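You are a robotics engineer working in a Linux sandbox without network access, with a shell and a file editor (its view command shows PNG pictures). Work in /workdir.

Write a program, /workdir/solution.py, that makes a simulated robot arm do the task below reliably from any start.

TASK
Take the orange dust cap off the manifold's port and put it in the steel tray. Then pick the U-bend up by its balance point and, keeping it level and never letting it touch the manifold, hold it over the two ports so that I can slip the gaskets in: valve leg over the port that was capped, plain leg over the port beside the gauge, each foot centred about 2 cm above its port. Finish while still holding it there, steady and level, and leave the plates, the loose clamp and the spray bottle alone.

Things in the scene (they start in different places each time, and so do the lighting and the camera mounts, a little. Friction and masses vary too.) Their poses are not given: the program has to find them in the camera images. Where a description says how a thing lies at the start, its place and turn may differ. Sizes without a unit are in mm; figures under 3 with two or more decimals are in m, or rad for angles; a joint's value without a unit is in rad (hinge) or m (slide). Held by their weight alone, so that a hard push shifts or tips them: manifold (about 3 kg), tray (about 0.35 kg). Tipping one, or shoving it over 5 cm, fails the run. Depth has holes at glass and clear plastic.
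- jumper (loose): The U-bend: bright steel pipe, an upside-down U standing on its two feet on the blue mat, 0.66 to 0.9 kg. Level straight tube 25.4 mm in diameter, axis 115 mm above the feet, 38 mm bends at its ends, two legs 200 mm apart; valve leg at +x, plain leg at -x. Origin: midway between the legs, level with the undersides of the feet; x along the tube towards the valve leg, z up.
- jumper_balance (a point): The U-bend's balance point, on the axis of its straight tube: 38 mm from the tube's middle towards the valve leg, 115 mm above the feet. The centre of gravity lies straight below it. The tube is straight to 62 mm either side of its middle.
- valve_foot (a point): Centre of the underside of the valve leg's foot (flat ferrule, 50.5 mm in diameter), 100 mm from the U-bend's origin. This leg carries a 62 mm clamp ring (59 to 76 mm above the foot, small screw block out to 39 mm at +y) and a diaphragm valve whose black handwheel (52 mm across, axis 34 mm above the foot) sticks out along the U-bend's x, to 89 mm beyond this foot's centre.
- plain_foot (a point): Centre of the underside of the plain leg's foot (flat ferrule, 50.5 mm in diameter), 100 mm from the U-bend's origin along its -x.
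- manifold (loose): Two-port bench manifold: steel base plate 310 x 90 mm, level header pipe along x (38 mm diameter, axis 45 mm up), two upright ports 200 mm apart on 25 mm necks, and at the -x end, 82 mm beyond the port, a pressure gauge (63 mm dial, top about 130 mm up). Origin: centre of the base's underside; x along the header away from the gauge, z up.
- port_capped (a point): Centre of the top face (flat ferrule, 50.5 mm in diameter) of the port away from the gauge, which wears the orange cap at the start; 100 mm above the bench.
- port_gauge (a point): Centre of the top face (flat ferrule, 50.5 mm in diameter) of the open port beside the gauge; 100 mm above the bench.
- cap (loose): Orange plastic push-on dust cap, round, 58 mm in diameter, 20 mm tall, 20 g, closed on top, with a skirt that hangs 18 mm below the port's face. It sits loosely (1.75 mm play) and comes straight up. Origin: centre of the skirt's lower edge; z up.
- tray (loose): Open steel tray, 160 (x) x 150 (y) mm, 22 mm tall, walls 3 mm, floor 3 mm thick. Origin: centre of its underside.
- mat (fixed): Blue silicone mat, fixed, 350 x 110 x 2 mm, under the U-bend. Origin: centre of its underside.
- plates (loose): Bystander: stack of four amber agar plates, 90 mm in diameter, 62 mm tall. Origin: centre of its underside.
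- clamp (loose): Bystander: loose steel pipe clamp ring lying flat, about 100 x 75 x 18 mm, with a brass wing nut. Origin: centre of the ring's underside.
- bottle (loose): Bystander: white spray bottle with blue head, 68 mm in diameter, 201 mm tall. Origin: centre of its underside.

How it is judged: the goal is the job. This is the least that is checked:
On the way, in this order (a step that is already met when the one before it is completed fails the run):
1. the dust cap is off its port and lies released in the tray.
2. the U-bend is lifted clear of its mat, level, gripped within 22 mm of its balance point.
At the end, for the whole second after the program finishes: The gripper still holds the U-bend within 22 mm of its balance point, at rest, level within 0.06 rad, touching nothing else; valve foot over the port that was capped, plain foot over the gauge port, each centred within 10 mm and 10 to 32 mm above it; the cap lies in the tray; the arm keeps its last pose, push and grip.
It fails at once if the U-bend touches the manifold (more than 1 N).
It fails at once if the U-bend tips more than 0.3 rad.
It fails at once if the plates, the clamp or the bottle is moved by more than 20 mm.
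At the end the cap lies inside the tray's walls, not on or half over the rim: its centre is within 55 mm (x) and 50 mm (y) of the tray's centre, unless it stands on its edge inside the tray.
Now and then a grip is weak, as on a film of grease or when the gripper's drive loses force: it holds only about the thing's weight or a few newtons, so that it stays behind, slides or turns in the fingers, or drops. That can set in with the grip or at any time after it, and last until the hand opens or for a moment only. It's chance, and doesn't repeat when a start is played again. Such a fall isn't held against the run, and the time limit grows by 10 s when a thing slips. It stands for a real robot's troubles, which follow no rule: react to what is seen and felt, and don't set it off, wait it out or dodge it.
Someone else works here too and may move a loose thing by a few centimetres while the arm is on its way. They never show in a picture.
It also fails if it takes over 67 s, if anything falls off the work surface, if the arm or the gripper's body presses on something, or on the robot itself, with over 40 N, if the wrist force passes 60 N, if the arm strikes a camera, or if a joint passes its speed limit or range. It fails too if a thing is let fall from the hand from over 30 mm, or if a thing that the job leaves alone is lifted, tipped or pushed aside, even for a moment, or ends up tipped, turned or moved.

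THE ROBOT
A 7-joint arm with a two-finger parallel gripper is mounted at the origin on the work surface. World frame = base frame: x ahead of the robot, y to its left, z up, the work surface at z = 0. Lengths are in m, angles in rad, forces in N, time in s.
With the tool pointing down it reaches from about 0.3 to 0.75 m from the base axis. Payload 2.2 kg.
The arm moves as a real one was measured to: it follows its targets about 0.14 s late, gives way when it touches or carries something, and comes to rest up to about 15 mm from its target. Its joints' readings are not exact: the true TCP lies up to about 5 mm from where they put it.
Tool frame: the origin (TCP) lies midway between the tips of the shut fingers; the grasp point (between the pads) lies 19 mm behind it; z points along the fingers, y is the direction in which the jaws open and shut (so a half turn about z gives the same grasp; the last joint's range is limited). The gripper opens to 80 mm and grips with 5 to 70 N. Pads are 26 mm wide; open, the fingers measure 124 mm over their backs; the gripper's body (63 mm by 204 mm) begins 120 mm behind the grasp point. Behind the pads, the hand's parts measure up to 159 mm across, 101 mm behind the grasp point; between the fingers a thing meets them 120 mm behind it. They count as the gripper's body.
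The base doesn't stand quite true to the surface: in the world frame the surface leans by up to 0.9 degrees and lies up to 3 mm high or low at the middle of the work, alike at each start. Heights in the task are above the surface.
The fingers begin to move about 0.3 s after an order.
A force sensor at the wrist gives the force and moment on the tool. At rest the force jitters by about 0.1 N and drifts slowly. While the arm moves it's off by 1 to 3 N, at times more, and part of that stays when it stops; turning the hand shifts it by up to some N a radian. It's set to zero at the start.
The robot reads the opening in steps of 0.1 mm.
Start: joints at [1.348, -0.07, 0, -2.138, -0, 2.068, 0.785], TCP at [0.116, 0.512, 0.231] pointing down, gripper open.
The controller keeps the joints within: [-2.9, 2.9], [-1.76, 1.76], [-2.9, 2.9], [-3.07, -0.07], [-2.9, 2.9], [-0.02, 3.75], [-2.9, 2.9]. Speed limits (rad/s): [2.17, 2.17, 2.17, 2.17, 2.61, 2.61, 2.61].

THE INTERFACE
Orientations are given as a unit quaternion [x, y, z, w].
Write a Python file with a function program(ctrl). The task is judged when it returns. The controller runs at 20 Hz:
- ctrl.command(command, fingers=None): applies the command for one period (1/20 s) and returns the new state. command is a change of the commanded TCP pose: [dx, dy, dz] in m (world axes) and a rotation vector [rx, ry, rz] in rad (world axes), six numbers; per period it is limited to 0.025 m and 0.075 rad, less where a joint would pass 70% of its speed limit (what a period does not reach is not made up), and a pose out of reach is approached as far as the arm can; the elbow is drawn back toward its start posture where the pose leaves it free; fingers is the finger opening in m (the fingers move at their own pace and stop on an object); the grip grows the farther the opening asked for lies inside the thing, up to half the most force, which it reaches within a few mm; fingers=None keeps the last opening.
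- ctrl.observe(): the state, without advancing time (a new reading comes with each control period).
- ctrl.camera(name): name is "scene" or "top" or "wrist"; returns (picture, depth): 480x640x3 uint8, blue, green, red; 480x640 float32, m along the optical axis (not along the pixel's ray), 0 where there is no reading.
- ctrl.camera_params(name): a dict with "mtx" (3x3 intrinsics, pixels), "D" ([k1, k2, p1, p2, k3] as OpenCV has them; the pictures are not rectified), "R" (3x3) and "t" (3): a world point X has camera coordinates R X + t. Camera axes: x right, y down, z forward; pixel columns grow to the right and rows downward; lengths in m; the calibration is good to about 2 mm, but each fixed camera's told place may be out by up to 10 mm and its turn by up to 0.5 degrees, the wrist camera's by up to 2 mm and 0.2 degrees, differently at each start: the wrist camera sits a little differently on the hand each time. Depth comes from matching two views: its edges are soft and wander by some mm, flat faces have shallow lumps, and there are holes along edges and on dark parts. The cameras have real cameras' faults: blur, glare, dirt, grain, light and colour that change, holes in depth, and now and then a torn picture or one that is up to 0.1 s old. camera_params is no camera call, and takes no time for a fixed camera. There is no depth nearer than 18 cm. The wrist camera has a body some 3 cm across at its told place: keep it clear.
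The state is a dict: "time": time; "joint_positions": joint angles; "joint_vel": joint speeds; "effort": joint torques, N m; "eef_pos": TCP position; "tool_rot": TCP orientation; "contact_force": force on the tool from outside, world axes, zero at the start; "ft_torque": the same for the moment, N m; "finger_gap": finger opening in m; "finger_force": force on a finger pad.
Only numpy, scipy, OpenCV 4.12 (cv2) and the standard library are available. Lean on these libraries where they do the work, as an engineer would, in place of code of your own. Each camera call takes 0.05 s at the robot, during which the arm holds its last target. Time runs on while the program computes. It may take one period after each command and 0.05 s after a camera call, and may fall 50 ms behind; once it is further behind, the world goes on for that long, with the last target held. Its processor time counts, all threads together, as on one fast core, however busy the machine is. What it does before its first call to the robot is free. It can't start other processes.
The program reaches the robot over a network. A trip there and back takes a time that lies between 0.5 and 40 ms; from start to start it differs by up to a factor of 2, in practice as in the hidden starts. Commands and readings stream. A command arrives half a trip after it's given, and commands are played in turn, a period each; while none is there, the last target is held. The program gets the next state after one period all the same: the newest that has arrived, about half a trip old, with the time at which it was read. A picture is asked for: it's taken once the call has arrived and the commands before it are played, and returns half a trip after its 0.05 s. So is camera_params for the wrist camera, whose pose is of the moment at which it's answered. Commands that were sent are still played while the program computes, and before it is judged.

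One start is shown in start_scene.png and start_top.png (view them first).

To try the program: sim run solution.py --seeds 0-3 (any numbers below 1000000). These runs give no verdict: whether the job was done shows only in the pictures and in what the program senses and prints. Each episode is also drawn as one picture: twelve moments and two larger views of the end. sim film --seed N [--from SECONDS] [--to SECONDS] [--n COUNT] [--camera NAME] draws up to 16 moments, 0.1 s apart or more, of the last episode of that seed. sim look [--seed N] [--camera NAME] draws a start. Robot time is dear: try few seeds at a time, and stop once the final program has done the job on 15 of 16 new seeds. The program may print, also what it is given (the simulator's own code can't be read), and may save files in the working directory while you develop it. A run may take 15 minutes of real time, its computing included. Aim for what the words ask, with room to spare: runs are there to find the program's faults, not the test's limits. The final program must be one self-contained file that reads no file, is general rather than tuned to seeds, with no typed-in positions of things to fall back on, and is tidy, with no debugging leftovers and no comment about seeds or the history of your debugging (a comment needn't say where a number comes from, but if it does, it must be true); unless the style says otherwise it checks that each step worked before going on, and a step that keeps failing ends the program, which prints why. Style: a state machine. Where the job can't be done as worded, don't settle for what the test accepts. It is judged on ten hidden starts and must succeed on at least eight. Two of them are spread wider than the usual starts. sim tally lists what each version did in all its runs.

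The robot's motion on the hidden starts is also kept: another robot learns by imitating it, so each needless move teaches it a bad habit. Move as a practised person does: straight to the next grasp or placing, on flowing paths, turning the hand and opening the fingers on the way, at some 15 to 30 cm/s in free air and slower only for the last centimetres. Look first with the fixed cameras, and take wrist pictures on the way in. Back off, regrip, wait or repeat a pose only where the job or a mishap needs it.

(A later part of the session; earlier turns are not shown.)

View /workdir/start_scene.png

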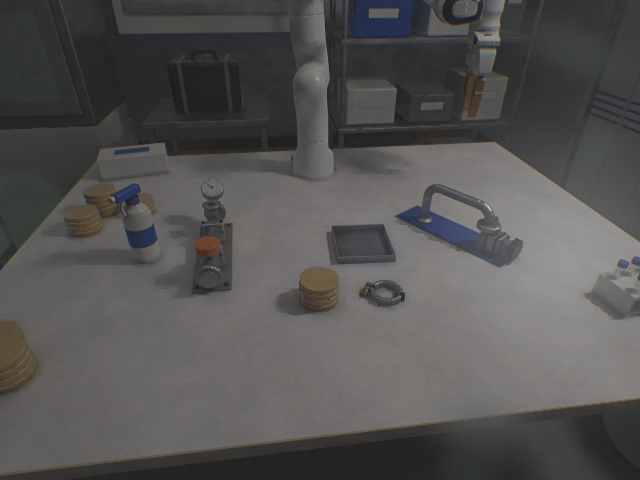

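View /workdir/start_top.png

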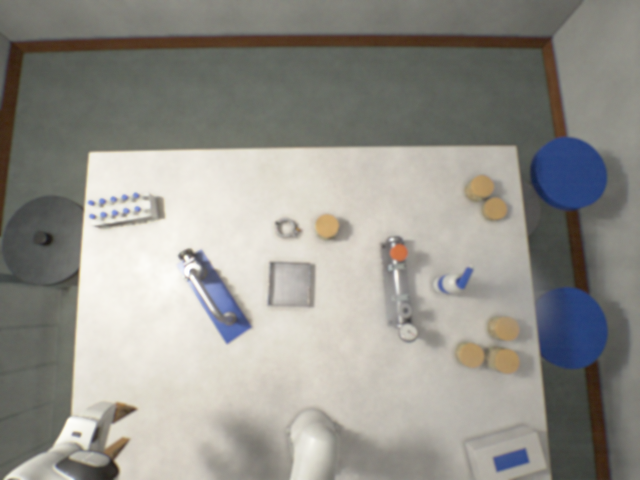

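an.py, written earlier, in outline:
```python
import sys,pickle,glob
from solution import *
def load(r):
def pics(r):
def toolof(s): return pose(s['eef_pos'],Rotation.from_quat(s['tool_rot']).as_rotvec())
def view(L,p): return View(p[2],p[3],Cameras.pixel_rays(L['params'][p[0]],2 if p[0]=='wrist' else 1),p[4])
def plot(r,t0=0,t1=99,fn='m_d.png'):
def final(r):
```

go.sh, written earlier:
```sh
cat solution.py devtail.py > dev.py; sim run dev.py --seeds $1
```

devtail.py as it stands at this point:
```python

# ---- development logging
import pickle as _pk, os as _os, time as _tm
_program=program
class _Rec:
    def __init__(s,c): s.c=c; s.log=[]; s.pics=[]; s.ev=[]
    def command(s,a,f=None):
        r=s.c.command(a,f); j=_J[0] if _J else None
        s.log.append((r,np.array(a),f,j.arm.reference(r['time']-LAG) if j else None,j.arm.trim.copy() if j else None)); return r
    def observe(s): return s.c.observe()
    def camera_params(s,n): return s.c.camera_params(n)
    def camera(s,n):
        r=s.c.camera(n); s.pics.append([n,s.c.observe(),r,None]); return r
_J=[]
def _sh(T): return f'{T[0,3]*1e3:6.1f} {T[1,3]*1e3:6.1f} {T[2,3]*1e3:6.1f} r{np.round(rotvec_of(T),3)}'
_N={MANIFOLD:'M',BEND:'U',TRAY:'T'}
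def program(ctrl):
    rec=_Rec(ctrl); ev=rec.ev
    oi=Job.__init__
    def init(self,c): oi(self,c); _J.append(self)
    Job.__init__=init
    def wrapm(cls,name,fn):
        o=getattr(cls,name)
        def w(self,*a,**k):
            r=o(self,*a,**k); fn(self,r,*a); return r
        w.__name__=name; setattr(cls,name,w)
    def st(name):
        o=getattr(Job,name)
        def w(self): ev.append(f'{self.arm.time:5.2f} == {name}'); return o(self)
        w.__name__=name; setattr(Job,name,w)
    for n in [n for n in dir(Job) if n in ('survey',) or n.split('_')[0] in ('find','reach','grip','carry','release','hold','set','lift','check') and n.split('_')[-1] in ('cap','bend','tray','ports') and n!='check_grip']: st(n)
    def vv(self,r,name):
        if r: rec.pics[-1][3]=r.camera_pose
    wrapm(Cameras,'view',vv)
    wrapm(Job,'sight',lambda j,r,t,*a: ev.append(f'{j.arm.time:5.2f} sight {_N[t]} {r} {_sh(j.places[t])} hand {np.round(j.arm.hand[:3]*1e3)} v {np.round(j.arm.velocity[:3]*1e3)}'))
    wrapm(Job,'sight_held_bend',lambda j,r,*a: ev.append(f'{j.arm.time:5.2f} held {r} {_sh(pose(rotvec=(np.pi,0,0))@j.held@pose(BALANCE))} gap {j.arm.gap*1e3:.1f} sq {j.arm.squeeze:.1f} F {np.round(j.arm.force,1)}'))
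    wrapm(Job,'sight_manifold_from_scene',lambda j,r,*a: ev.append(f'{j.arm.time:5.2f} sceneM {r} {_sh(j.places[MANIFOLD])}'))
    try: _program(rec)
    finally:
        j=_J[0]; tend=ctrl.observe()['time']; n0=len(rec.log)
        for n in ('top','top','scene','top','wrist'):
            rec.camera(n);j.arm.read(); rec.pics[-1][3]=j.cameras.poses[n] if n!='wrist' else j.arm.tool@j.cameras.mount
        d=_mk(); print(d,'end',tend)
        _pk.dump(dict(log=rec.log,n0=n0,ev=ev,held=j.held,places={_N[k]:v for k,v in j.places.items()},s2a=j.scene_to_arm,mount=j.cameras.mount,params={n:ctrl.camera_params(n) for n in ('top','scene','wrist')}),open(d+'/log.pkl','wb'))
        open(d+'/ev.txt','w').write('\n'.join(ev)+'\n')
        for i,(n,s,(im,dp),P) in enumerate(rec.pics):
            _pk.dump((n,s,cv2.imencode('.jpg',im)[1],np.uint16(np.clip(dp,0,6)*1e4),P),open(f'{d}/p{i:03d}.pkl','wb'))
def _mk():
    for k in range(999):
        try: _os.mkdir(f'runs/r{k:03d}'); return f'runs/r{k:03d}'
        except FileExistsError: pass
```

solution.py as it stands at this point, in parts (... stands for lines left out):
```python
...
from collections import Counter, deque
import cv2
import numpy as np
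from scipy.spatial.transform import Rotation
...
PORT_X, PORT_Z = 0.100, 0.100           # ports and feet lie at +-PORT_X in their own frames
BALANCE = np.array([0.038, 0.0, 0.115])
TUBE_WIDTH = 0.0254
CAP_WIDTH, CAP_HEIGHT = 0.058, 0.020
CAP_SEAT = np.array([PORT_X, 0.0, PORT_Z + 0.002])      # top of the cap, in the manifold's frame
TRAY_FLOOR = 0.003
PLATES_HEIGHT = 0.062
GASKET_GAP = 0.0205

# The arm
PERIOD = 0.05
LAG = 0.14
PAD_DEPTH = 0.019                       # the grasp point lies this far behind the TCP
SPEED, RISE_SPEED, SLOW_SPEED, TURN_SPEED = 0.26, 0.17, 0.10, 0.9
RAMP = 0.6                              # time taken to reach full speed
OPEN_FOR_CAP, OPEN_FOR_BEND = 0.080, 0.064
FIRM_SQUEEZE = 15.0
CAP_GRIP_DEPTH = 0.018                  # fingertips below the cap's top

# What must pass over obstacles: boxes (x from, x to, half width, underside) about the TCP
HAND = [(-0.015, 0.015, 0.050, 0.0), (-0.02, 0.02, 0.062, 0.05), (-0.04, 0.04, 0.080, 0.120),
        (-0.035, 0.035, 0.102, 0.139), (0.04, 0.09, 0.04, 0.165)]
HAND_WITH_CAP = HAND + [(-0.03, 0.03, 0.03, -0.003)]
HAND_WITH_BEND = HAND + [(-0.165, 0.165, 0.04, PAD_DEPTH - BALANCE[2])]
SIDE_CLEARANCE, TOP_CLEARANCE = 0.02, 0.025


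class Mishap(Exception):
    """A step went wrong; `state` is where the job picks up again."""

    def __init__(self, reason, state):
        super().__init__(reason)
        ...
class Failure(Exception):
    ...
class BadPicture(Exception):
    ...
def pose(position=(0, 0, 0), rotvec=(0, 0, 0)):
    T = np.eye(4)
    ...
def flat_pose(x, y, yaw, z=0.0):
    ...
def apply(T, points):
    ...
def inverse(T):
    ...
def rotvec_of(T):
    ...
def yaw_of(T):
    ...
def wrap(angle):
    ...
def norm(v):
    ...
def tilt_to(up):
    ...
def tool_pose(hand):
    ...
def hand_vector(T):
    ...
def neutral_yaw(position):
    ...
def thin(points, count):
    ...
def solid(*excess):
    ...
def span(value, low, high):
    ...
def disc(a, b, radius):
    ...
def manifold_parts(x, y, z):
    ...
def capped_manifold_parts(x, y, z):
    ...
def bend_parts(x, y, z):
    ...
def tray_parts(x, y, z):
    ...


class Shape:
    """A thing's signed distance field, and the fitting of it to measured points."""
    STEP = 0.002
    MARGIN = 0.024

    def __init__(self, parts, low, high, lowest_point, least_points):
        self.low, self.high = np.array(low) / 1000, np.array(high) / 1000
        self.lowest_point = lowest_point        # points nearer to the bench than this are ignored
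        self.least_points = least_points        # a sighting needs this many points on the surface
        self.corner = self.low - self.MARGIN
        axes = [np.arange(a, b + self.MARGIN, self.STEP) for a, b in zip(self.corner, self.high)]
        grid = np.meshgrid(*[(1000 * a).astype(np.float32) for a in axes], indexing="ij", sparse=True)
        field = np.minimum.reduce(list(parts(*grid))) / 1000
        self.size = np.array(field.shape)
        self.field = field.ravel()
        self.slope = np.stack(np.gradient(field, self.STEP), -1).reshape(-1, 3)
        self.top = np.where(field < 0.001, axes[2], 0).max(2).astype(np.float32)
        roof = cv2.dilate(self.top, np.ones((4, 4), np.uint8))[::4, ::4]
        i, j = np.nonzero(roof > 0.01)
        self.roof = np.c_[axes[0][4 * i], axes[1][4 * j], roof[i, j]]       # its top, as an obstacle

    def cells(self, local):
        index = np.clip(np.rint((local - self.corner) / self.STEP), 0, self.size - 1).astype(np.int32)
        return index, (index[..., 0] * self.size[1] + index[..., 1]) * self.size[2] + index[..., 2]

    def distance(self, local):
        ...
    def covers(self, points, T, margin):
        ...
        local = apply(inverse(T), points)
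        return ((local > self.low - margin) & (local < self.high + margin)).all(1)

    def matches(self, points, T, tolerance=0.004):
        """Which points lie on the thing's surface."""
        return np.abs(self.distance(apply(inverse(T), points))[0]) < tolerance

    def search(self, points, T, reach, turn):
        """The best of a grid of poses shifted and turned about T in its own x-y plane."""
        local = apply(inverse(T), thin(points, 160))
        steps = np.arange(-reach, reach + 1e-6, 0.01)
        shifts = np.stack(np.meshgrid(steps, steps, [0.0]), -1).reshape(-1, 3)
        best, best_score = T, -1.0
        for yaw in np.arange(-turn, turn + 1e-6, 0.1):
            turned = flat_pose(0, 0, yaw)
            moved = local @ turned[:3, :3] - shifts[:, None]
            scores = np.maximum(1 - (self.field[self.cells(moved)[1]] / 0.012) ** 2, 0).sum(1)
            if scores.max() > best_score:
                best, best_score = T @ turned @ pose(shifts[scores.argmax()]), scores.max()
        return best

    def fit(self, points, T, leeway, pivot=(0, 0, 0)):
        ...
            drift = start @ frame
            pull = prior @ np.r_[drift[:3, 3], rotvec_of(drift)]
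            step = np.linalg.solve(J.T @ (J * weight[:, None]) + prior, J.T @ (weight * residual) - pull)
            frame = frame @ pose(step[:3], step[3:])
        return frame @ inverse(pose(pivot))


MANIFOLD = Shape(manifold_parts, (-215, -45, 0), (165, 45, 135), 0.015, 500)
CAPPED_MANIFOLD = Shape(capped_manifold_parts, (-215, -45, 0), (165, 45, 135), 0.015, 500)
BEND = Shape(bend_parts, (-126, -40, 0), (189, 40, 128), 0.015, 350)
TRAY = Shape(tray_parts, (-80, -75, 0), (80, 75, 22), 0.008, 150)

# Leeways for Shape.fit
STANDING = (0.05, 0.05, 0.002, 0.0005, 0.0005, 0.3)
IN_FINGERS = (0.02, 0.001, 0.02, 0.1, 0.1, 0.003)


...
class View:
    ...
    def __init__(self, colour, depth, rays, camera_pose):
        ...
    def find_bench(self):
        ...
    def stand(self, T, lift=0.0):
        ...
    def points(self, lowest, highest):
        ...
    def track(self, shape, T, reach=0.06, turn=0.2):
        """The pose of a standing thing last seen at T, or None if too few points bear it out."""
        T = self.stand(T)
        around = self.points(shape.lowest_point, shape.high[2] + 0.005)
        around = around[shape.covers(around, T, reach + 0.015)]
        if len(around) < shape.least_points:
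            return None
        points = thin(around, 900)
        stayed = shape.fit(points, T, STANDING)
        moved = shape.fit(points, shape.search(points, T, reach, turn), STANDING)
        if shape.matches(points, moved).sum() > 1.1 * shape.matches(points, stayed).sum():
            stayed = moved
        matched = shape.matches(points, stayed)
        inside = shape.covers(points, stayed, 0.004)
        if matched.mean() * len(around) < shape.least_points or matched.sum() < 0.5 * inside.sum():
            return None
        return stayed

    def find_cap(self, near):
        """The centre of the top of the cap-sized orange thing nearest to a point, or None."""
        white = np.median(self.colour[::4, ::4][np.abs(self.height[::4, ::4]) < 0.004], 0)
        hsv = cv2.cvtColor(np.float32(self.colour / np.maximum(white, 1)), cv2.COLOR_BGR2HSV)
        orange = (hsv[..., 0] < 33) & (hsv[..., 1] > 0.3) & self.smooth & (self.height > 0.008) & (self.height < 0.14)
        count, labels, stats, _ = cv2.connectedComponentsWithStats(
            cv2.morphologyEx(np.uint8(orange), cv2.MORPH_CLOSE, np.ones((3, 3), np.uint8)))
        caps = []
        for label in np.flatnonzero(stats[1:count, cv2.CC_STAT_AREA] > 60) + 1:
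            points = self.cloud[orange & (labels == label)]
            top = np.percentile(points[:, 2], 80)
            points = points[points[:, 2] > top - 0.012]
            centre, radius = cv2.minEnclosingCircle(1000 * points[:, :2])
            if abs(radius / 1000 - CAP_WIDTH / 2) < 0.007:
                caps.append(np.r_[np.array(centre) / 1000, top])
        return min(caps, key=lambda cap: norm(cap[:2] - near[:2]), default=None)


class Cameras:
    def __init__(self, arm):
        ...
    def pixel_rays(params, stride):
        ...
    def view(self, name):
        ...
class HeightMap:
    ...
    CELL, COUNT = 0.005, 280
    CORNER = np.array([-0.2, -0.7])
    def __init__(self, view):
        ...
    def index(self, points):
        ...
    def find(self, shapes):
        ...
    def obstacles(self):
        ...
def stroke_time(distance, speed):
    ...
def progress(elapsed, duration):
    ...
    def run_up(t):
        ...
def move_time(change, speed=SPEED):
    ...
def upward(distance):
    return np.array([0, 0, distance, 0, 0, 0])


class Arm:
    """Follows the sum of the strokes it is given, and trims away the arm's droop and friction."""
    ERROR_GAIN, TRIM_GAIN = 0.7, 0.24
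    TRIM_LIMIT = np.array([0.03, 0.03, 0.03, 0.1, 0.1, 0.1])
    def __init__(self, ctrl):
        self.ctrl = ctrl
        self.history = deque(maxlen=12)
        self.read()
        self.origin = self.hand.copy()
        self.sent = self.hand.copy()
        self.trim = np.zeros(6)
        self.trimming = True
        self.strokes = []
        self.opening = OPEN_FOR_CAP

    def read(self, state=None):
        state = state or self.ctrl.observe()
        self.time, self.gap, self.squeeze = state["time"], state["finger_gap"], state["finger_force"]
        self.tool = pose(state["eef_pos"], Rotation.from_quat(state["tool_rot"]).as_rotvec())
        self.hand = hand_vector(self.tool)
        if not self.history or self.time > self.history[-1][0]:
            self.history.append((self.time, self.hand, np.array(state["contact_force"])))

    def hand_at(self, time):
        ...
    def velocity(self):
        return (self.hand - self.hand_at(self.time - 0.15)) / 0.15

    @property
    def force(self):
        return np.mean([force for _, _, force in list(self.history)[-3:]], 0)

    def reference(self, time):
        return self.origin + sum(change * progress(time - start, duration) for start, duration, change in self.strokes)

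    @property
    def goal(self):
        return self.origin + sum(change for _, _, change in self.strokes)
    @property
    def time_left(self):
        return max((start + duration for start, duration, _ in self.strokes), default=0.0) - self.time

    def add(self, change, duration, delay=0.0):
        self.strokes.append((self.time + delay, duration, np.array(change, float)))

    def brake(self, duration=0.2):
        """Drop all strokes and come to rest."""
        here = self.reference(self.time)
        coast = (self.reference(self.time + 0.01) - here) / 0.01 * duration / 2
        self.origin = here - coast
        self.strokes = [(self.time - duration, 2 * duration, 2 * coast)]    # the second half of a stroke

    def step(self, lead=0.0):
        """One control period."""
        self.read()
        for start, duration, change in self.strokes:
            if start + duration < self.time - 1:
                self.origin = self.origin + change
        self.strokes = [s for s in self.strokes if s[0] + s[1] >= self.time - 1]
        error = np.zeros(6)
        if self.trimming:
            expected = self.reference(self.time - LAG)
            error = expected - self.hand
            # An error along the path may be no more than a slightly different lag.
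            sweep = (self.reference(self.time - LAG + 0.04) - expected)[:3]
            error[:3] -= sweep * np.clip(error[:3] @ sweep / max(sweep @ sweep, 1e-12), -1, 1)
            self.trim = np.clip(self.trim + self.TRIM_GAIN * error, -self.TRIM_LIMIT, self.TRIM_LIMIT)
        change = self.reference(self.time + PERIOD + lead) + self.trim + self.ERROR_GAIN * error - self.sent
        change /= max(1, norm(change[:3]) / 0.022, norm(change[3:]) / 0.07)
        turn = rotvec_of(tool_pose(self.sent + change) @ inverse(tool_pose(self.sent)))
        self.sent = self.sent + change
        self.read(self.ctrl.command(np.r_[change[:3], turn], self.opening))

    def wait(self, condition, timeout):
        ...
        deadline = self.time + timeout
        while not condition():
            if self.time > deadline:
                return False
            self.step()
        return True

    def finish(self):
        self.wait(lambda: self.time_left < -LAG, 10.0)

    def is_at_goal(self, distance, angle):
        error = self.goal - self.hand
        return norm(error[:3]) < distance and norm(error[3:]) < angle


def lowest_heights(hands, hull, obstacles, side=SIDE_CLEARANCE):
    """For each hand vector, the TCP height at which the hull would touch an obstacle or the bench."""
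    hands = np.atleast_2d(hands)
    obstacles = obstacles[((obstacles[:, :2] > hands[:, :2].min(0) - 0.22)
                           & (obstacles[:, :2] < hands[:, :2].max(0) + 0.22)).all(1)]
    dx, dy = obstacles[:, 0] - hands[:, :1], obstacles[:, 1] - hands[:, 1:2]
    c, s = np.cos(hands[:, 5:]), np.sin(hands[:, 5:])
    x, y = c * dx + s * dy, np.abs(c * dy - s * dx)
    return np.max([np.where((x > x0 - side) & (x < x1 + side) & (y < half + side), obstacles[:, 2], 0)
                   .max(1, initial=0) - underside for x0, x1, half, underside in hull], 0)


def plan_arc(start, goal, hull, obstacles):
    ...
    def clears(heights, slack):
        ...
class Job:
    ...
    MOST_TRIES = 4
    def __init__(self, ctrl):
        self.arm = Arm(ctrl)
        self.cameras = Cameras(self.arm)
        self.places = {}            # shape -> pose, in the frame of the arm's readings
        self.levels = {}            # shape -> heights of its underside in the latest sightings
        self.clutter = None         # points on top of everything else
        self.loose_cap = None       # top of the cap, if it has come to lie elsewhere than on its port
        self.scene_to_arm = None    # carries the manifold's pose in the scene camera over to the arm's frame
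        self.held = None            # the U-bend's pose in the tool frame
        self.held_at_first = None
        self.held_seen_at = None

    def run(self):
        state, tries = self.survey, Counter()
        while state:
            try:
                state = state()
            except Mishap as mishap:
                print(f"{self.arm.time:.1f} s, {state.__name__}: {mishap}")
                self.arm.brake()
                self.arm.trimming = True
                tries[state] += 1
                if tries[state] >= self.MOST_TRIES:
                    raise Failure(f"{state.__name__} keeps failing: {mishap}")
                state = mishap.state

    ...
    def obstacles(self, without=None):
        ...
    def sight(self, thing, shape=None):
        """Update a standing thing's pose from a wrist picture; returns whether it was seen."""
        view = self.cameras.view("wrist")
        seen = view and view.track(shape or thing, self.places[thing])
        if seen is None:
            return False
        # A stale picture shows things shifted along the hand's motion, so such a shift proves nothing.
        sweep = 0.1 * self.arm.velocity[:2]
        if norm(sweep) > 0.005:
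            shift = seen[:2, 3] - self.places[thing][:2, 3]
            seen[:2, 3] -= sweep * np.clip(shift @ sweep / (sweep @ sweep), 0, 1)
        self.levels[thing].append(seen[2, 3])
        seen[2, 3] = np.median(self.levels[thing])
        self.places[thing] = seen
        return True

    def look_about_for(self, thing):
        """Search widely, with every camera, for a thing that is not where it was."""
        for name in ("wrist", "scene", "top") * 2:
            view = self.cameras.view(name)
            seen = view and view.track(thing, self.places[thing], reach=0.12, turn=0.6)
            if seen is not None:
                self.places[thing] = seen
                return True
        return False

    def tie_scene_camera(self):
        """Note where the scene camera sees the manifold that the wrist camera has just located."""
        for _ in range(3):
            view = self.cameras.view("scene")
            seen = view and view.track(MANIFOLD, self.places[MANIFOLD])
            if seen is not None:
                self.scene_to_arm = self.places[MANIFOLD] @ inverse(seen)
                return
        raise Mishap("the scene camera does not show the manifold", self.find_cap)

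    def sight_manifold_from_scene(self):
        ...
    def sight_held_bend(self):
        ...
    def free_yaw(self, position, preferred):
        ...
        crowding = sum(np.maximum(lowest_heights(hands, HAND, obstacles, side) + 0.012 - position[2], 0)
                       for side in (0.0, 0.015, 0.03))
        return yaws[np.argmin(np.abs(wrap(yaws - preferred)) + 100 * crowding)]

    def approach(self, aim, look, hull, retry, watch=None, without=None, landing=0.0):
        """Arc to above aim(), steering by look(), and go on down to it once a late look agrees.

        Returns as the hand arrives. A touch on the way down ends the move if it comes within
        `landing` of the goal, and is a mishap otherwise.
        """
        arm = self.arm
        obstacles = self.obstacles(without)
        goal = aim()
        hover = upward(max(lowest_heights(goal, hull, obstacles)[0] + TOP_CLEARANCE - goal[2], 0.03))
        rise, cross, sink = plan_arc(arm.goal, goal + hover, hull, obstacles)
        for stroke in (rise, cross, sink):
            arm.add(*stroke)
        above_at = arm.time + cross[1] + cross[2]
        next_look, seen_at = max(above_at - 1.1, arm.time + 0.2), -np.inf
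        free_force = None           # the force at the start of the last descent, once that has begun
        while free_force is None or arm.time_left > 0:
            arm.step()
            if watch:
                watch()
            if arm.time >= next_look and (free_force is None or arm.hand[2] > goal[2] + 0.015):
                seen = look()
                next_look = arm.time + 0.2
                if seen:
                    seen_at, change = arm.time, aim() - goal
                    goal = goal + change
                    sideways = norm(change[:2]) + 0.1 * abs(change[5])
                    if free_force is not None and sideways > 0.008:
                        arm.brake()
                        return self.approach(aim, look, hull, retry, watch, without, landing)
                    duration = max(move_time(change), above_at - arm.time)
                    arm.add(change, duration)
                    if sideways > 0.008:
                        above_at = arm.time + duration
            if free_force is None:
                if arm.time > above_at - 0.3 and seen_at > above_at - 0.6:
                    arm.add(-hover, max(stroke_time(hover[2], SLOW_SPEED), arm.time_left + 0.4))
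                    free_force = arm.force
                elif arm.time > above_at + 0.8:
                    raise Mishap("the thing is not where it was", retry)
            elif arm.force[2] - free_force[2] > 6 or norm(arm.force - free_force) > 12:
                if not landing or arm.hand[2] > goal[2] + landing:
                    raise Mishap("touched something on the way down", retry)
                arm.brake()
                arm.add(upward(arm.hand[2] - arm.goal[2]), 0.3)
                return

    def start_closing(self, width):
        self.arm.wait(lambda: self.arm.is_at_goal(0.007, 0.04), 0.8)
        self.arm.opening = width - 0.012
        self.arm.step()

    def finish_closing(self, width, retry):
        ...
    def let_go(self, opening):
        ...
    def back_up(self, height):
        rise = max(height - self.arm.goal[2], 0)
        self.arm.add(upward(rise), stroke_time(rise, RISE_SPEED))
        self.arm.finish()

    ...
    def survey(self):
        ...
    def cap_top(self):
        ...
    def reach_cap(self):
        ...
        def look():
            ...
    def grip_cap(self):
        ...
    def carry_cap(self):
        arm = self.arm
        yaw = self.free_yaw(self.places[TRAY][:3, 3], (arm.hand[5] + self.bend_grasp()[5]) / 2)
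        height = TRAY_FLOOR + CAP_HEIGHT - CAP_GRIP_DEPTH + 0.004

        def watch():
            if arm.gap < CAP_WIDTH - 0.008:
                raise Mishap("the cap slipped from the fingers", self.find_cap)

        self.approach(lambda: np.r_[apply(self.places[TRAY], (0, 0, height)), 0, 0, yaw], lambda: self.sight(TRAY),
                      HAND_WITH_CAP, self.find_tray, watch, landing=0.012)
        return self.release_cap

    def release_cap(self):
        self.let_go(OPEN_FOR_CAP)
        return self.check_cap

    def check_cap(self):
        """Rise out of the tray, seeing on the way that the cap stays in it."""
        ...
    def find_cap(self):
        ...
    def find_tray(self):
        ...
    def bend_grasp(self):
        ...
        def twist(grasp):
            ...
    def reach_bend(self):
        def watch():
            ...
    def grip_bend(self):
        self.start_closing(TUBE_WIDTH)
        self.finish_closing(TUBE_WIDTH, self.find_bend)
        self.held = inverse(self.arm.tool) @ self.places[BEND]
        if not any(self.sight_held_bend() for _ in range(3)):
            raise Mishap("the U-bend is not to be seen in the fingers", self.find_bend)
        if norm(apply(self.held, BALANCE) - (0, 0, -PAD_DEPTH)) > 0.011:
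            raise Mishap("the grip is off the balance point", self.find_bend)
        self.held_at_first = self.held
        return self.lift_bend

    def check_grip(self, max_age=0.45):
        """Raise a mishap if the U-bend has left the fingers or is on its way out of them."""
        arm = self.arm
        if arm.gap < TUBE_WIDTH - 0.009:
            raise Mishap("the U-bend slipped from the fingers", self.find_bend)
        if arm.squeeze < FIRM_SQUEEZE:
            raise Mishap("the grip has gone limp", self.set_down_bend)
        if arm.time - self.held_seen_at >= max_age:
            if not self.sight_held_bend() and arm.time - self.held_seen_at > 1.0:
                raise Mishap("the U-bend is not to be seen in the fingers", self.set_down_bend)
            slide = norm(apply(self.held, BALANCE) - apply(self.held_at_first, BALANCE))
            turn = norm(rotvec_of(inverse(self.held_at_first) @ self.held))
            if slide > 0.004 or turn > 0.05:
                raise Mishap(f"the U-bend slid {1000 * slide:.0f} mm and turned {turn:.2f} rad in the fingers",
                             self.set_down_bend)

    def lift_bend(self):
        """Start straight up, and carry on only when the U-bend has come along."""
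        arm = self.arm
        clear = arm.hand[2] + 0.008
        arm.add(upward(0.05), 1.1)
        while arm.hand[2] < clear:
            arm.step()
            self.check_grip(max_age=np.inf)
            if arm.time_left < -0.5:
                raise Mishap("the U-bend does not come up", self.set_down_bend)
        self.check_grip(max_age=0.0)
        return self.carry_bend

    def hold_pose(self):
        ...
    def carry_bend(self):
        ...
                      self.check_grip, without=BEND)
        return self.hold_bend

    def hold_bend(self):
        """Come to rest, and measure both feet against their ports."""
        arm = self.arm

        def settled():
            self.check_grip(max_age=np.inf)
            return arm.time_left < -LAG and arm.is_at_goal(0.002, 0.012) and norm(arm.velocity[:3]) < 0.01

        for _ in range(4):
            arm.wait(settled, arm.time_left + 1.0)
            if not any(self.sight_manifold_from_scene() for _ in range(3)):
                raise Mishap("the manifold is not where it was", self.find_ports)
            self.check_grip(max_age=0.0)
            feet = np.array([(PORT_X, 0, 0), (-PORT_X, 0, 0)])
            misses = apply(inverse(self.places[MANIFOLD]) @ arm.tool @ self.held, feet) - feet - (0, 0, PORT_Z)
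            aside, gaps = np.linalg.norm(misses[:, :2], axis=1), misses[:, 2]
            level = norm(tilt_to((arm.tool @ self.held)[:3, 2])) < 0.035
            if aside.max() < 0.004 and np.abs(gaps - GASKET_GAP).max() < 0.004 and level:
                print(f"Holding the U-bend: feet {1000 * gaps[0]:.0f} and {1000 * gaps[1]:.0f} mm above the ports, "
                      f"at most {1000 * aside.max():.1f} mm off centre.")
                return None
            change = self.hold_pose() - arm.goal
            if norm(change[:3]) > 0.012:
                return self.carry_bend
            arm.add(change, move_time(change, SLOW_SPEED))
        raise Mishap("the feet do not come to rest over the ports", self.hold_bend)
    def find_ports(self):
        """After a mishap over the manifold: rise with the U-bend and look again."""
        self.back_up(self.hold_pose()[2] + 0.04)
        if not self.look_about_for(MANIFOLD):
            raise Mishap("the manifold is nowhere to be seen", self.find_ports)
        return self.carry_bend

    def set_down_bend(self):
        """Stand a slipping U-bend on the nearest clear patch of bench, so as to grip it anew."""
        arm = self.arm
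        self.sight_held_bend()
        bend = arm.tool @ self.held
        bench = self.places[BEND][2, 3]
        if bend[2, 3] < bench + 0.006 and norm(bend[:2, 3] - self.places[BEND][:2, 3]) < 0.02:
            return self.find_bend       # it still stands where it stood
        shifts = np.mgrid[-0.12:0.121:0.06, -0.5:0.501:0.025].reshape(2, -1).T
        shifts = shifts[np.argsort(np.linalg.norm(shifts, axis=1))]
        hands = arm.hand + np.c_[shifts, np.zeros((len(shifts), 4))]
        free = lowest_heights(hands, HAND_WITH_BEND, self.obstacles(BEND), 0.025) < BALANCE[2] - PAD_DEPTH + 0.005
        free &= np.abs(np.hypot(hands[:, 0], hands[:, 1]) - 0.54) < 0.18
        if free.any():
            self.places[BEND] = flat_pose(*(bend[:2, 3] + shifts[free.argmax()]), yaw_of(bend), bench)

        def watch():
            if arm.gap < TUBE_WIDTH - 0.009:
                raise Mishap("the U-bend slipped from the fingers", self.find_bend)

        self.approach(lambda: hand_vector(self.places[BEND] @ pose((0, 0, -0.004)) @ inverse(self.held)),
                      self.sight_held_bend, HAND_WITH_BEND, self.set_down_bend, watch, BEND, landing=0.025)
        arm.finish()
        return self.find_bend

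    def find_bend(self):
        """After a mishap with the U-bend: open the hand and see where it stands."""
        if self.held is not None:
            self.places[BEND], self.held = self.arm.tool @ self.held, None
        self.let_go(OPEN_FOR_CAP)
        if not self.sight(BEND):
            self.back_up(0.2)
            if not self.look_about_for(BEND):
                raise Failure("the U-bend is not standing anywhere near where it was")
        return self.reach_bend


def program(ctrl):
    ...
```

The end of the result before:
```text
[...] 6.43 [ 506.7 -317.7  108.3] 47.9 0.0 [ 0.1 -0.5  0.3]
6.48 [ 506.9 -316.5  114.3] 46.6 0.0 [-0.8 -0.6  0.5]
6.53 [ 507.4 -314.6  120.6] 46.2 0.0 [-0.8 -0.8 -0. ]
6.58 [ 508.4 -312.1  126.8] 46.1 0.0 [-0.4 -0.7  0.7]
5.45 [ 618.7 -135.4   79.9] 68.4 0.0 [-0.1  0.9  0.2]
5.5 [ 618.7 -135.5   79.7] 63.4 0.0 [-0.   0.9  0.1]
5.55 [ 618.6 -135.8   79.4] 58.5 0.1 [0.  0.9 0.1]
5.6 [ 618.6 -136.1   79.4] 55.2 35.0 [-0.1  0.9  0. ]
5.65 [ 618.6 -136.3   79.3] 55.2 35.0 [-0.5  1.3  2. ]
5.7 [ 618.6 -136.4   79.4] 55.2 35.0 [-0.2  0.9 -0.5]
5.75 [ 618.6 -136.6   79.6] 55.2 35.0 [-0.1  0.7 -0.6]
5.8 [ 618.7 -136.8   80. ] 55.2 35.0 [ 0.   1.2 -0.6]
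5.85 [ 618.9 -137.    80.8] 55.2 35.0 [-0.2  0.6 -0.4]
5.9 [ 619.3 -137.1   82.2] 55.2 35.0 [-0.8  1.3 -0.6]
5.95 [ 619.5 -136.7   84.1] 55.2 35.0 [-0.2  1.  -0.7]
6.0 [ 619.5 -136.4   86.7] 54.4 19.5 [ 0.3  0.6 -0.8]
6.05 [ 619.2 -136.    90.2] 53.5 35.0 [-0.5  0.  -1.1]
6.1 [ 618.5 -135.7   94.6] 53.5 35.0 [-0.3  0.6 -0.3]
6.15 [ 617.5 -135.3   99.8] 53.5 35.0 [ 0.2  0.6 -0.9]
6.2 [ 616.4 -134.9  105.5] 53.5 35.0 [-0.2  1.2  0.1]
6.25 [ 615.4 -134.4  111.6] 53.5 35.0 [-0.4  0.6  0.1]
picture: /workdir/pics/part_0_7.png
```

```bash
cd /workdir; cat > t8.py <<'E'
from an import *
import re
rng=np.random.default_rng(0)
def coverage(shape,pts,T):
    loc=apply(inverse(T),pts[shape.matches(pts,T)])
    key=lambda p:set(map(tuple,np.floor(p[:,:2]/.02+.5).astype(int)))
    i,j=np.nonzero(shape.top>shape.lowest_point);R=key(np.c_[i,j]*shape.STEP+shape.corner[:2])
    return len(key(loc)&R)/len(R)
res={}
for r in range(9):
    L=load(r);ev=L['ev'];tt={}
    for e in ev:
        if '==' in e: tt[e.split()[-1]]=float(e.split()[0])
    for p in pics(r):
        if p[0]=='top' or p[4] is None: continue
        t=p[1]['time'];v=view(L,p)
        for n,sh,ok in (('M',MANIFOLD,True),('U',BEND,t<tt['grip_bend']),('T',TRAY,t>tt['release_cap']-1.0)):
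            if not ok or (n=='M' and p[0]=='wrist' and t>tt['grip_cap']): continue
            T0=L['places'][n]
            for k in range(2):
                T=v.track(sh,T0@flat_pose(*(rng.uniform(-.035,.035,2)*k),rng.uniform(-.12,.12)*k))
                if T is None: continue
                pts=v.points(sh.lowest_point,sh.high[2]+.005);pts=thin(pts[sh.covers(pts,T,.075)],900)
                err=norm(T[:2,3]-T0[:2,3]);res.setdefault((n,p[0]),[]).append((err*1e3,coverage(sh,pts,T),sh.matches(pts,T).sum()/sh.covers(pts,T,.004).sum(),r,t))
np.set_printoptions(precision=2,suppress=True)
for k,a in res.items():
    a=np.array(a);bad=a[:,0]>(25 if k[1]=='scene' else 14)
    print(k,len(a),'good cov',np.percentile(a[~bad,1],[0,5,25,50]),'inl',np.percentile(a[~bad,2],[0,5,25,50]));print(a[bad])
E
python3 t8.py
```

```text
('M', 'wrist') 120 good cov [0.25 0.41 0.46 0.5 ] inl [0.89 0.95 0.97 0.99]
[[14.74  0.46  0.96  7.    3.62]
 [14.79  0.46  0.96  7.    3.62]]
('M', 'scene') 152 good cov [0.26 0.29 0.44 0.57] inl [0.73 0.78 0.88 0.92]
[]
('U', 'scene') 20 good cov [0.59 0.61 0.65 0.7 ] inl [0.87 0.88 0.9  0.94]
[]
('T', 'wrist') 203 good cov [0.09 0.09 0.38 0.53] inl [0.49 0.51 0.68 0.98]
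[[ 31.51   0.09   1.     0.    12.22]
 [ 30.01   0.12   1.     0.    12.48]
 [ 80.1    0.12   1.     0.    12.74]
 [ 74.75   0.28   0.56   0.    16.1 ]
 [ 74.18   0.34   0.59   0.    16.94]
 [ 78.76   0.31   0.62   0.    18.65]
 [ 63.94   0.34   0.54   0.    20.48]
 [ 74.64   0.31   0.62   0.    20.48]
 [ 20.34   0.09   0.95   1.    11.63]
 [ 82.81   0.25   0.58   2.    11.89]
 [ 26.61   0.22   0.82   2.    13.68]
 [ 94.99   0.22   0.69   2.    14.35]
 [ 70.36   0.41   0.52   3.    10.61]
 [110.28   0.34   0.67   3.    10.82]
 [107.1    0.28   0.54   3.    11.87]
 [ 87.63   0.25   0.68   4.    12.51]
 [ 55.94   0.12   0.79   4.    12.78]
 [ 66.18   0.09   1.     4.    16.13]
 [ 84.91   0.34   0.66   5.    11.09]
 [ 83.13   0.38   0.51   5.    14.89]
 [ 70.62   0.25   0.51   6.     9.21]
 [ 77.49   0.34   0.57   6.    10.63]
 [ 15.26   0.12   1.     6.    13.92]
 [ 74.38   0.44   0.52   7.    11.13]
 [ 23.26   0.25   0.94   7.    12.07]
 [ 23.37   0.22   0.95   7.    12.38]
 [ 78.94   0.38   0.56   7.    17.07]
 [ 87.12   0.34   0.56   8.    13.41]
 [ 94.48   0.38   0.54   8.    15.64]
 [ 85.18   0.34   0.58   8.    22.49]
 [ 78.77   0.28   0.55   8.    23.14]]
('U', 'wrist') 114 good cov [0.1  0.14 0.64 0.71] inl [0.84 0.93 0.99 0.99]
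[[70.71  0.18  0.65  2.   10.78]
 [70.32  0.18  0.62  2.   10.78]
 [73.34  0.24  0.51  8.   14.07]
 [75.98  0.22  0.57  8.   14.07]]
('T', 'scene') 132 good cov [0.72 0.81 0.88 0.94] inl [0.65 0.66 0.68 0.69]
[]
```

```bash
cd /workdir; python3 - <<'E'
s=open('solution.py').read()
def rep(a,b):
    global s
    assert s.count(a)==1,(s.count(a),a); s=s.replace(a,b)
def between(a,b,new):
    global s
    i=s.index(a);j=s.index(b,i);s=s[:i]+new+s[j:]
rep("lowest_point, least_points):","lowest_point, least_seen):")
rep("self.least_points = least_points        # a sighting needs this many points on the surface","self.least_seen = least_seen            # share of its outline that a sighting must show")
rep("""# its top, as an obstacle
""","""# its top, as an obstacle
        self.outline = self.patches(np.argwhere(self.top > lowest_point) * self.STEP + self.corner[:2])

    @staticmethod
    def patches(local):
        return set(map(tuple, np.rint(local[:, :2] / 0.02).astype(int).tolist()))
""")
s=s.replace("0.015, 500)","0.015, 0.25)").replace("0.015, 350)","0.015, 0.4)").replace("0.008, 150)","0.008, 0.42)")
rep("if len(around) < shape.least_points:","if len(around) < 100:")
between("        matched = shape.matches(points, stayed)\n","    def find_cap(self, near)","""        return stayed if shape.is_borne_out(points, stayed) else None

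""")
rep("    def search(self, points","""    def is_borne_out(self, points, T):
        \"\"\"Whether the points show enough of the thing at T, and little else in its place.\"\"\"
        matched = points[self.matches(points, T)]
        seen = len(self.patches(apply(inverse(T), matched)) & self.outline) / len(self.outline)
        return seen >= self.least_seen and len(matched) > 0.6 * self.covers(points, T, 0.004).sum()

    def search(self, points""")
rep("or None if too few points bear it out","or None if the picture does not show it")
# stale pictures
between("        # A stale picture shows","        self.levels[thing].append","""        # A stale picture shows things shifted along the hand's motion: such a shift must be seen twice.
        sweep, shift = 0.12 * self.arm.velocity[:2], seen[:2, 3] - self.places[thing][:2, 3]
        looks_stale = 0.004 < norm(shift) < norm(sweep) and shift @ sweep > 0.8 * norm(shift) * norm(sweep)
        self.in_doubt = looks_stale and bool(self.levels[thing]) and not self.in_doubt
        if self.in_doubt:
            return False
""")
rep("        self.clutter = None ","        self.in_doubt = False       # whether the latest sighting was set aside as possibly stale\n        self.clutter = None ")
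rep("""        if seen is not None:
            self.places[MANIFOLD] = self.scene_to_arm @ seen
        return seen is not None
""","""        if seen is None:
            return False
        change = inverse(self.places[MANIFOLD]) @ self.scene_to_arm @ seen
        shift, turn = change[:3, 3], rotvec_of(change)
        weight = 1.0 if norm(shift) + PORT_X * norm(turn) > 0.005 else 0.3      # small changes are mostly noise
        self.places[MANIFOLD] = self.places[MANIFOLD] @ pose(weight * shift, weight * turn)
        return True
""")
# arm
rep("        if self.trimming:\n","        if self.trimming and norm(self.force) < self.HARD_CONTACT:\n")
rep("    TRIM_LIMIT =","    HARD_CONTACT = 16.0         # errors are not trimmed against a force like this\n    TRIM_LIMIT =")
rep("def brake(self, duration=0.2):","def brake(self, duration=0.3):")
rep("""    def finish(self):""","""    def move_to(self, hand, speed):
        change = hand - self.goal
        self.add(change, move_time(change, speed))

    def finish(self):""")
between("    def is_at_goal(","def lowest_heights","""    @property
    def error(self):
        return self.goal - self.hand


""")
# approach
rep("""        Returns as the hand arrives. A touch on the way down ends the move if it comes within
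        `landing` of the goal, and is a mishap otherwise.""","""        Returns just before the hand arrives, as the fingers are slow to answer. A touch on the way
        down ends the move if it comes within `landing` of the goal, and is a mishap otherwise.""")
rep("[0] + TOP_CLEARANCE - goal[2], 0.03))","[0] + HOVER - goal[2], HOVER))")
rep("SIDE_CLEARANCE, TOP_CLEARANCE = 0.02, 0.025","SIDE_CLEARANCE, TOP_CLEARANCE = 0.02, 0.025\nHOVER = 0.036                           # the last, slow descent begins this far above what it heads for")
rep("while free_force is None or arm.time_left > 0:","while free_force is None or arm.time_left > 0.2:")
rep("arm.time > above_at - 0.3 and seen_at > above_at - 0.6","arm.time > above_at - 0.45 and seen_at > above_at - 0.8")
rep("max(above_at - 1.1, arm.time + 0.2)","max(above_at - 1.2, arm.time + 0.1)")
rep("""                    if free_force is not None and sideways > 0.008:""","""                    room = arm.hand[2] - (goal[2] + hover[2] - HOVER)       # left above the thing
                    if free_force is not None and sideways > 0.008 + max(room - 0.02, 0) / 2:""")
rep("""                arm.brake()
                arm.add(upward(arm.hand[2] - arm.goal[2]), 0.3)
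""","""                arm.stop_sinking()
""")
rep("""    def step(self, lead=0.0):""","""    def stop_sinking(self):
        \"\"\"Stay at the height at which something was touched.\"\"\"
        self.brake(0.1)
        self.add(upward(self.hand[2] - self.goal[2]), 0.2)

    def step(self, lead=0.0):""")
rep("self.arm.wait(lambda: self.arm.is_at_goal(0.007, 0.04), 0.8)","self.arm.wait(lambda: norm(self.arm.error[:2]) < 0.006 and abs(self.arm.error[2]) < 0.015, 1.0)")
rep("""        rise = max(height - self.arm.goal[2], 0)
        self.arm.add(upward(rise), stroke_time(rise, RISE_SPEED))
""","""        self.arm.move_to(self.arm.goal + upward(max(height - self.arm.goal[2], 0)), RISE_SPEED)
""")
# limp
rep("self.history.append((self.time, self.hand, np.array(state[\"contact_force\"])))","self.history.append((self.time, self.hand, np.array(state[\"contact_force\"])))\n            self.limp_readings = self.limp_readings + 1 if self.squeeze < FIRM_SQUEEZE else 0")
rep("        self.history = deque(maxlen=12)\n","        self.history = deque(maxlen=12)\n        self.limp_readings = 0\n")
rep("""    def reference(self""","""    @property
    def is_limp(self):
        return self.limp_readings >= 2

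    def reference(self""")
rep("        if arm.squeeze < FIRM_SQUEEZE:\n            raise","        if arm.is_limp:\n            raise")
rep("""        height = TRAY_FLOOR + CAP_HEIGHT - CAP_GRIP_DEPTH + 0.004

        def watch():
""","""        height = TRAY_FLOOR + 0.005
        self.cap_grasp = arm.goal

        def watch():
            if arm.is_limp and norm((arm.hand - self.cap_grasp)[:3]) < 0.005:
                raise Mishap("the grip has gone limp", self.regrip_cap)
""")
rep("""    def release_cap(self):""","""    def regrip_cap(self):
        self.arm.move_to(self.cap_grasp, SLOW_SPEED)
        self.let_go(OPEN_FOR_CAP)
        self.arm.finish()
        return self.grip_cap

    def release_cap(self):""")
rep("        self.scene_to_arm = None ","        self.cap_grasp = None       # the hand vector at which the cap was gripped\n        self.scene_to_arm = None ")
rep("        self.held_seen_at = None\n","        self.held_seen_at = None\n        self.empty_force = None     # the wrist's reading just before the U-bend was gripped\n")
rep("""        self.start_closing(TUBE_WIDTH)
""","""        self.start_closing(TUBE_WIDTH)
        self.arm.finish()
        self.empty_force = self.arm.force
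""")
rep("        arm.add(upward(0.05), 1.1)\n","        arm.trim[2] += SAG\n        arm.add(upward(0.07), 1.4)\n")
rep("LAG = 0.14\n","LAG = 0.14\nSAG = 0.012                             # the U-bend's weight pulls the hand down by about this much\n")
between("        def settled():","            feet = np.array","""        def settled():
            self.check_grip(max_age=np.inf)
            return (arm.time_left < -LAG and norm(arm.error[:3]) < 0.002 and norm(arm.error[3:]) < 0.012
                    and norm(arm.velocity[:3]) < 0.01)

        for _ in range(4):
            arm.wait(settled, arm.time_left + 1.0)
            # No commands go out during these pictures, so they show the pose that the arm will keep.
            seen = 0
            for _ in range(8):
                seen += self.sight_manifold_from_scene()
                if seen >= 2 and norm(arm.velocity[:3]) < 0.003:
                    break
            if not seen:
                raise Mishap("the manifold is not where it was", self.find_ports)
            self.check_grip(max_age=0.0)
""")
rep("""            change = self.hold_pose() - arm.goal
            if norm(change[:3]) > 0.012:
                return self.carry_bend
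            arm.add(change, move_time(change, SLOW_SPEED))
""","""            if aside.max() > 0.015:
                return self.carry_bend
            arm.move_to(self.hold_pose(), SLOW_SPEED)
""")
between("    def set_down_bend(self):","    def find_bend(self):",'''    def nearest_clear_patch(self, obstacles):
        """The smallest shift of the hand that brings the U-bend over bare bench, within easy reach."""
        shifts = np.mgrid[-0.12:0.121:0.04, -0.5:0.501:0.025].reshape(2, -1).T
        hands = self.arm.goal + np.c_[shifts, np.zeros((len(shifts), 4))]
        clear = lowest_heights(hands, HAND_WITH_BEND, obstacles) < BALANCE[2] - PAD_DEPTH + 0.005
        clear &= np.abs(np.hypot(hands[:, 0], hands[:, 1]) - 0.54) < 0.2
        if not clear.any():
            raise Failure("there is no room to set the U-bend down")
        return min(shifts[clear], key=norm)

    def set_down_bend(self):
        """Stand a slipping U-bend on the bench, so as to grip it anew."""
        arm = self.arm
        self.sight_held_bend()
        stood, bend = self.places[BEND], tool_pose(arm.goal) @ self.held
        obstacles = self.obstacles(without=BEND)
        shift = np.zeros(2) if norm(bend[:2, 3] - stood[:2, 3]) < 0.015 else self.nearest_clear_patch(obstacles)
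        goal = hand_vector(flat_pose(*(bend[:2, 3] + shift), yaw_of(bend), stood[2, 3]) @ inverse(self.held))
        if norm(shift) > 0.001 or arm.goal[2] > goal[2] + HOVER:
            for stroke in plan_arc(arm.goal, goal + upward(TOP_CLEARANCE), HAND_WITH_BEND, obstacles):
                arm.add(*stroke)
        change = goal - upward(0.015) - arm.goal
        arm.add(change, move_time(change, SLOW_SPEED / 2), max(arm.time_left - 0.5, 0))

        def unloaded():
            return arm.force[2] > self.empty_force[2] - 2.0 and arm.hand[2] < goal[2] + 0.025

        arm.wait(lambda: unloaded() or arm.gap < TUBE_WIDTH - 0.009, arm.time_left + 0.5)
        arm.stop_sinking()
        return self.find_bend

''')
open('solution.py','w').write(s)
d=open('devtail.py').read()
d=d.replace("'set','lift','check')","'set','lift','check','regrip')")
open('devtail.py','w').write(d)
E
sh go.sh 9-12; python3 an.py final 9 12; python3 an.py plot 9
```

View /workdir/m_d.png

```text
seed 9: ran (25.49 s, 0.21 s of it while the program computed)
  peaks (forces smoothed over 0.04 s; joint_speed as a share of its limit): {'wrist_N': 8.58, 'joint_speed': 0.4}; upsets: ['tray was moved 22 mm at 7.6 s']
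  printed:
    Holding the U-bend: feet 21 and 21 mm above the ports, at most 1.3 mm off centre.
    runs/r012 end 23.8
seed 10: ran (19.56 s, 0.2 s of it while the program computed)
  peaks (forces smoothed over 0.04 s; joint_speed as a share of its limit): {'wrist_N': 9.71, 'joint_speed': 0.47}
  printed:
    Holding the U-bend: feet 20 and 20 mm above the ports, at most 2.7 mm off centre.
    runs/r010 end 17.8833
seed 11: ran (20.74 s, 0.28 s of it while the program computed)
  peaks (forces smoothed over 0.04 s; joint_speed as a share of its limit): {'wrist_N': 8.09, 'joint_speed': 0.4}
  printed:
    Holding the U-bend: feet 22 and 21 mm above the ports, at most 1.6 mm off centre.
    runs/r009 end 19.0333
seed 12: ran (20.22 s, 0.21 s of it while the program computed)
  peaks (forces smoothed over 0.04 s; joint_speed as a share of its limit): {'wrist_N': 9.6, 'joint_speed': 0.38}
  printed:
    Holding the U-bend: feet 19 and 19 mm above the ports, at most 0.9 mm off centre.
    runs/r011 end 18.5583
seed 9 drawn, picture: /workdir/pics/film_27_9.png
seed 10 drawn, picture: /workdir/pics/film_27_10.png
seed 11 drawn, picture: /workdir/pics/film_27_11.png
seed 12 drawn, picture: /workdir/pics/film_27_12.png
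4 run
r9 own [ 1.4 -0.2 21.4  1.4 -0.1 21.1] tilt 0.007 scene [ 1.6  2.3 21.8  1.6 -2.3 20.6] tilt 0.011 wristz [21.5 21.3] drift 0.8
r10 own [-1.1 -1.9 19.8 -1.1 -0.7 19.5] tilt 0.015 scene [-2.2  0.4 17.8 -2.1 -5.1 17.9] tilt 0.009 wristz [18.8 18.4] drift 0.4
r11 own [ 1.   0.4 18.6  1.   0.3 19.1] tilt 0.010 scene [-0.9 -4.3 17.7 -0.8 -1.1 16.4] tilt 0.035 wristz [19.1 19.7] drift 0.2
r12 own [-0.7 -0.2 20.7 -0.7 -0.8 20.5] tilt 0.009 scene [-0.2  1.3 20.4 -0.1  7.6 19.1] tilt 0.028 wristz [20.  19.9] drift 0.2
```

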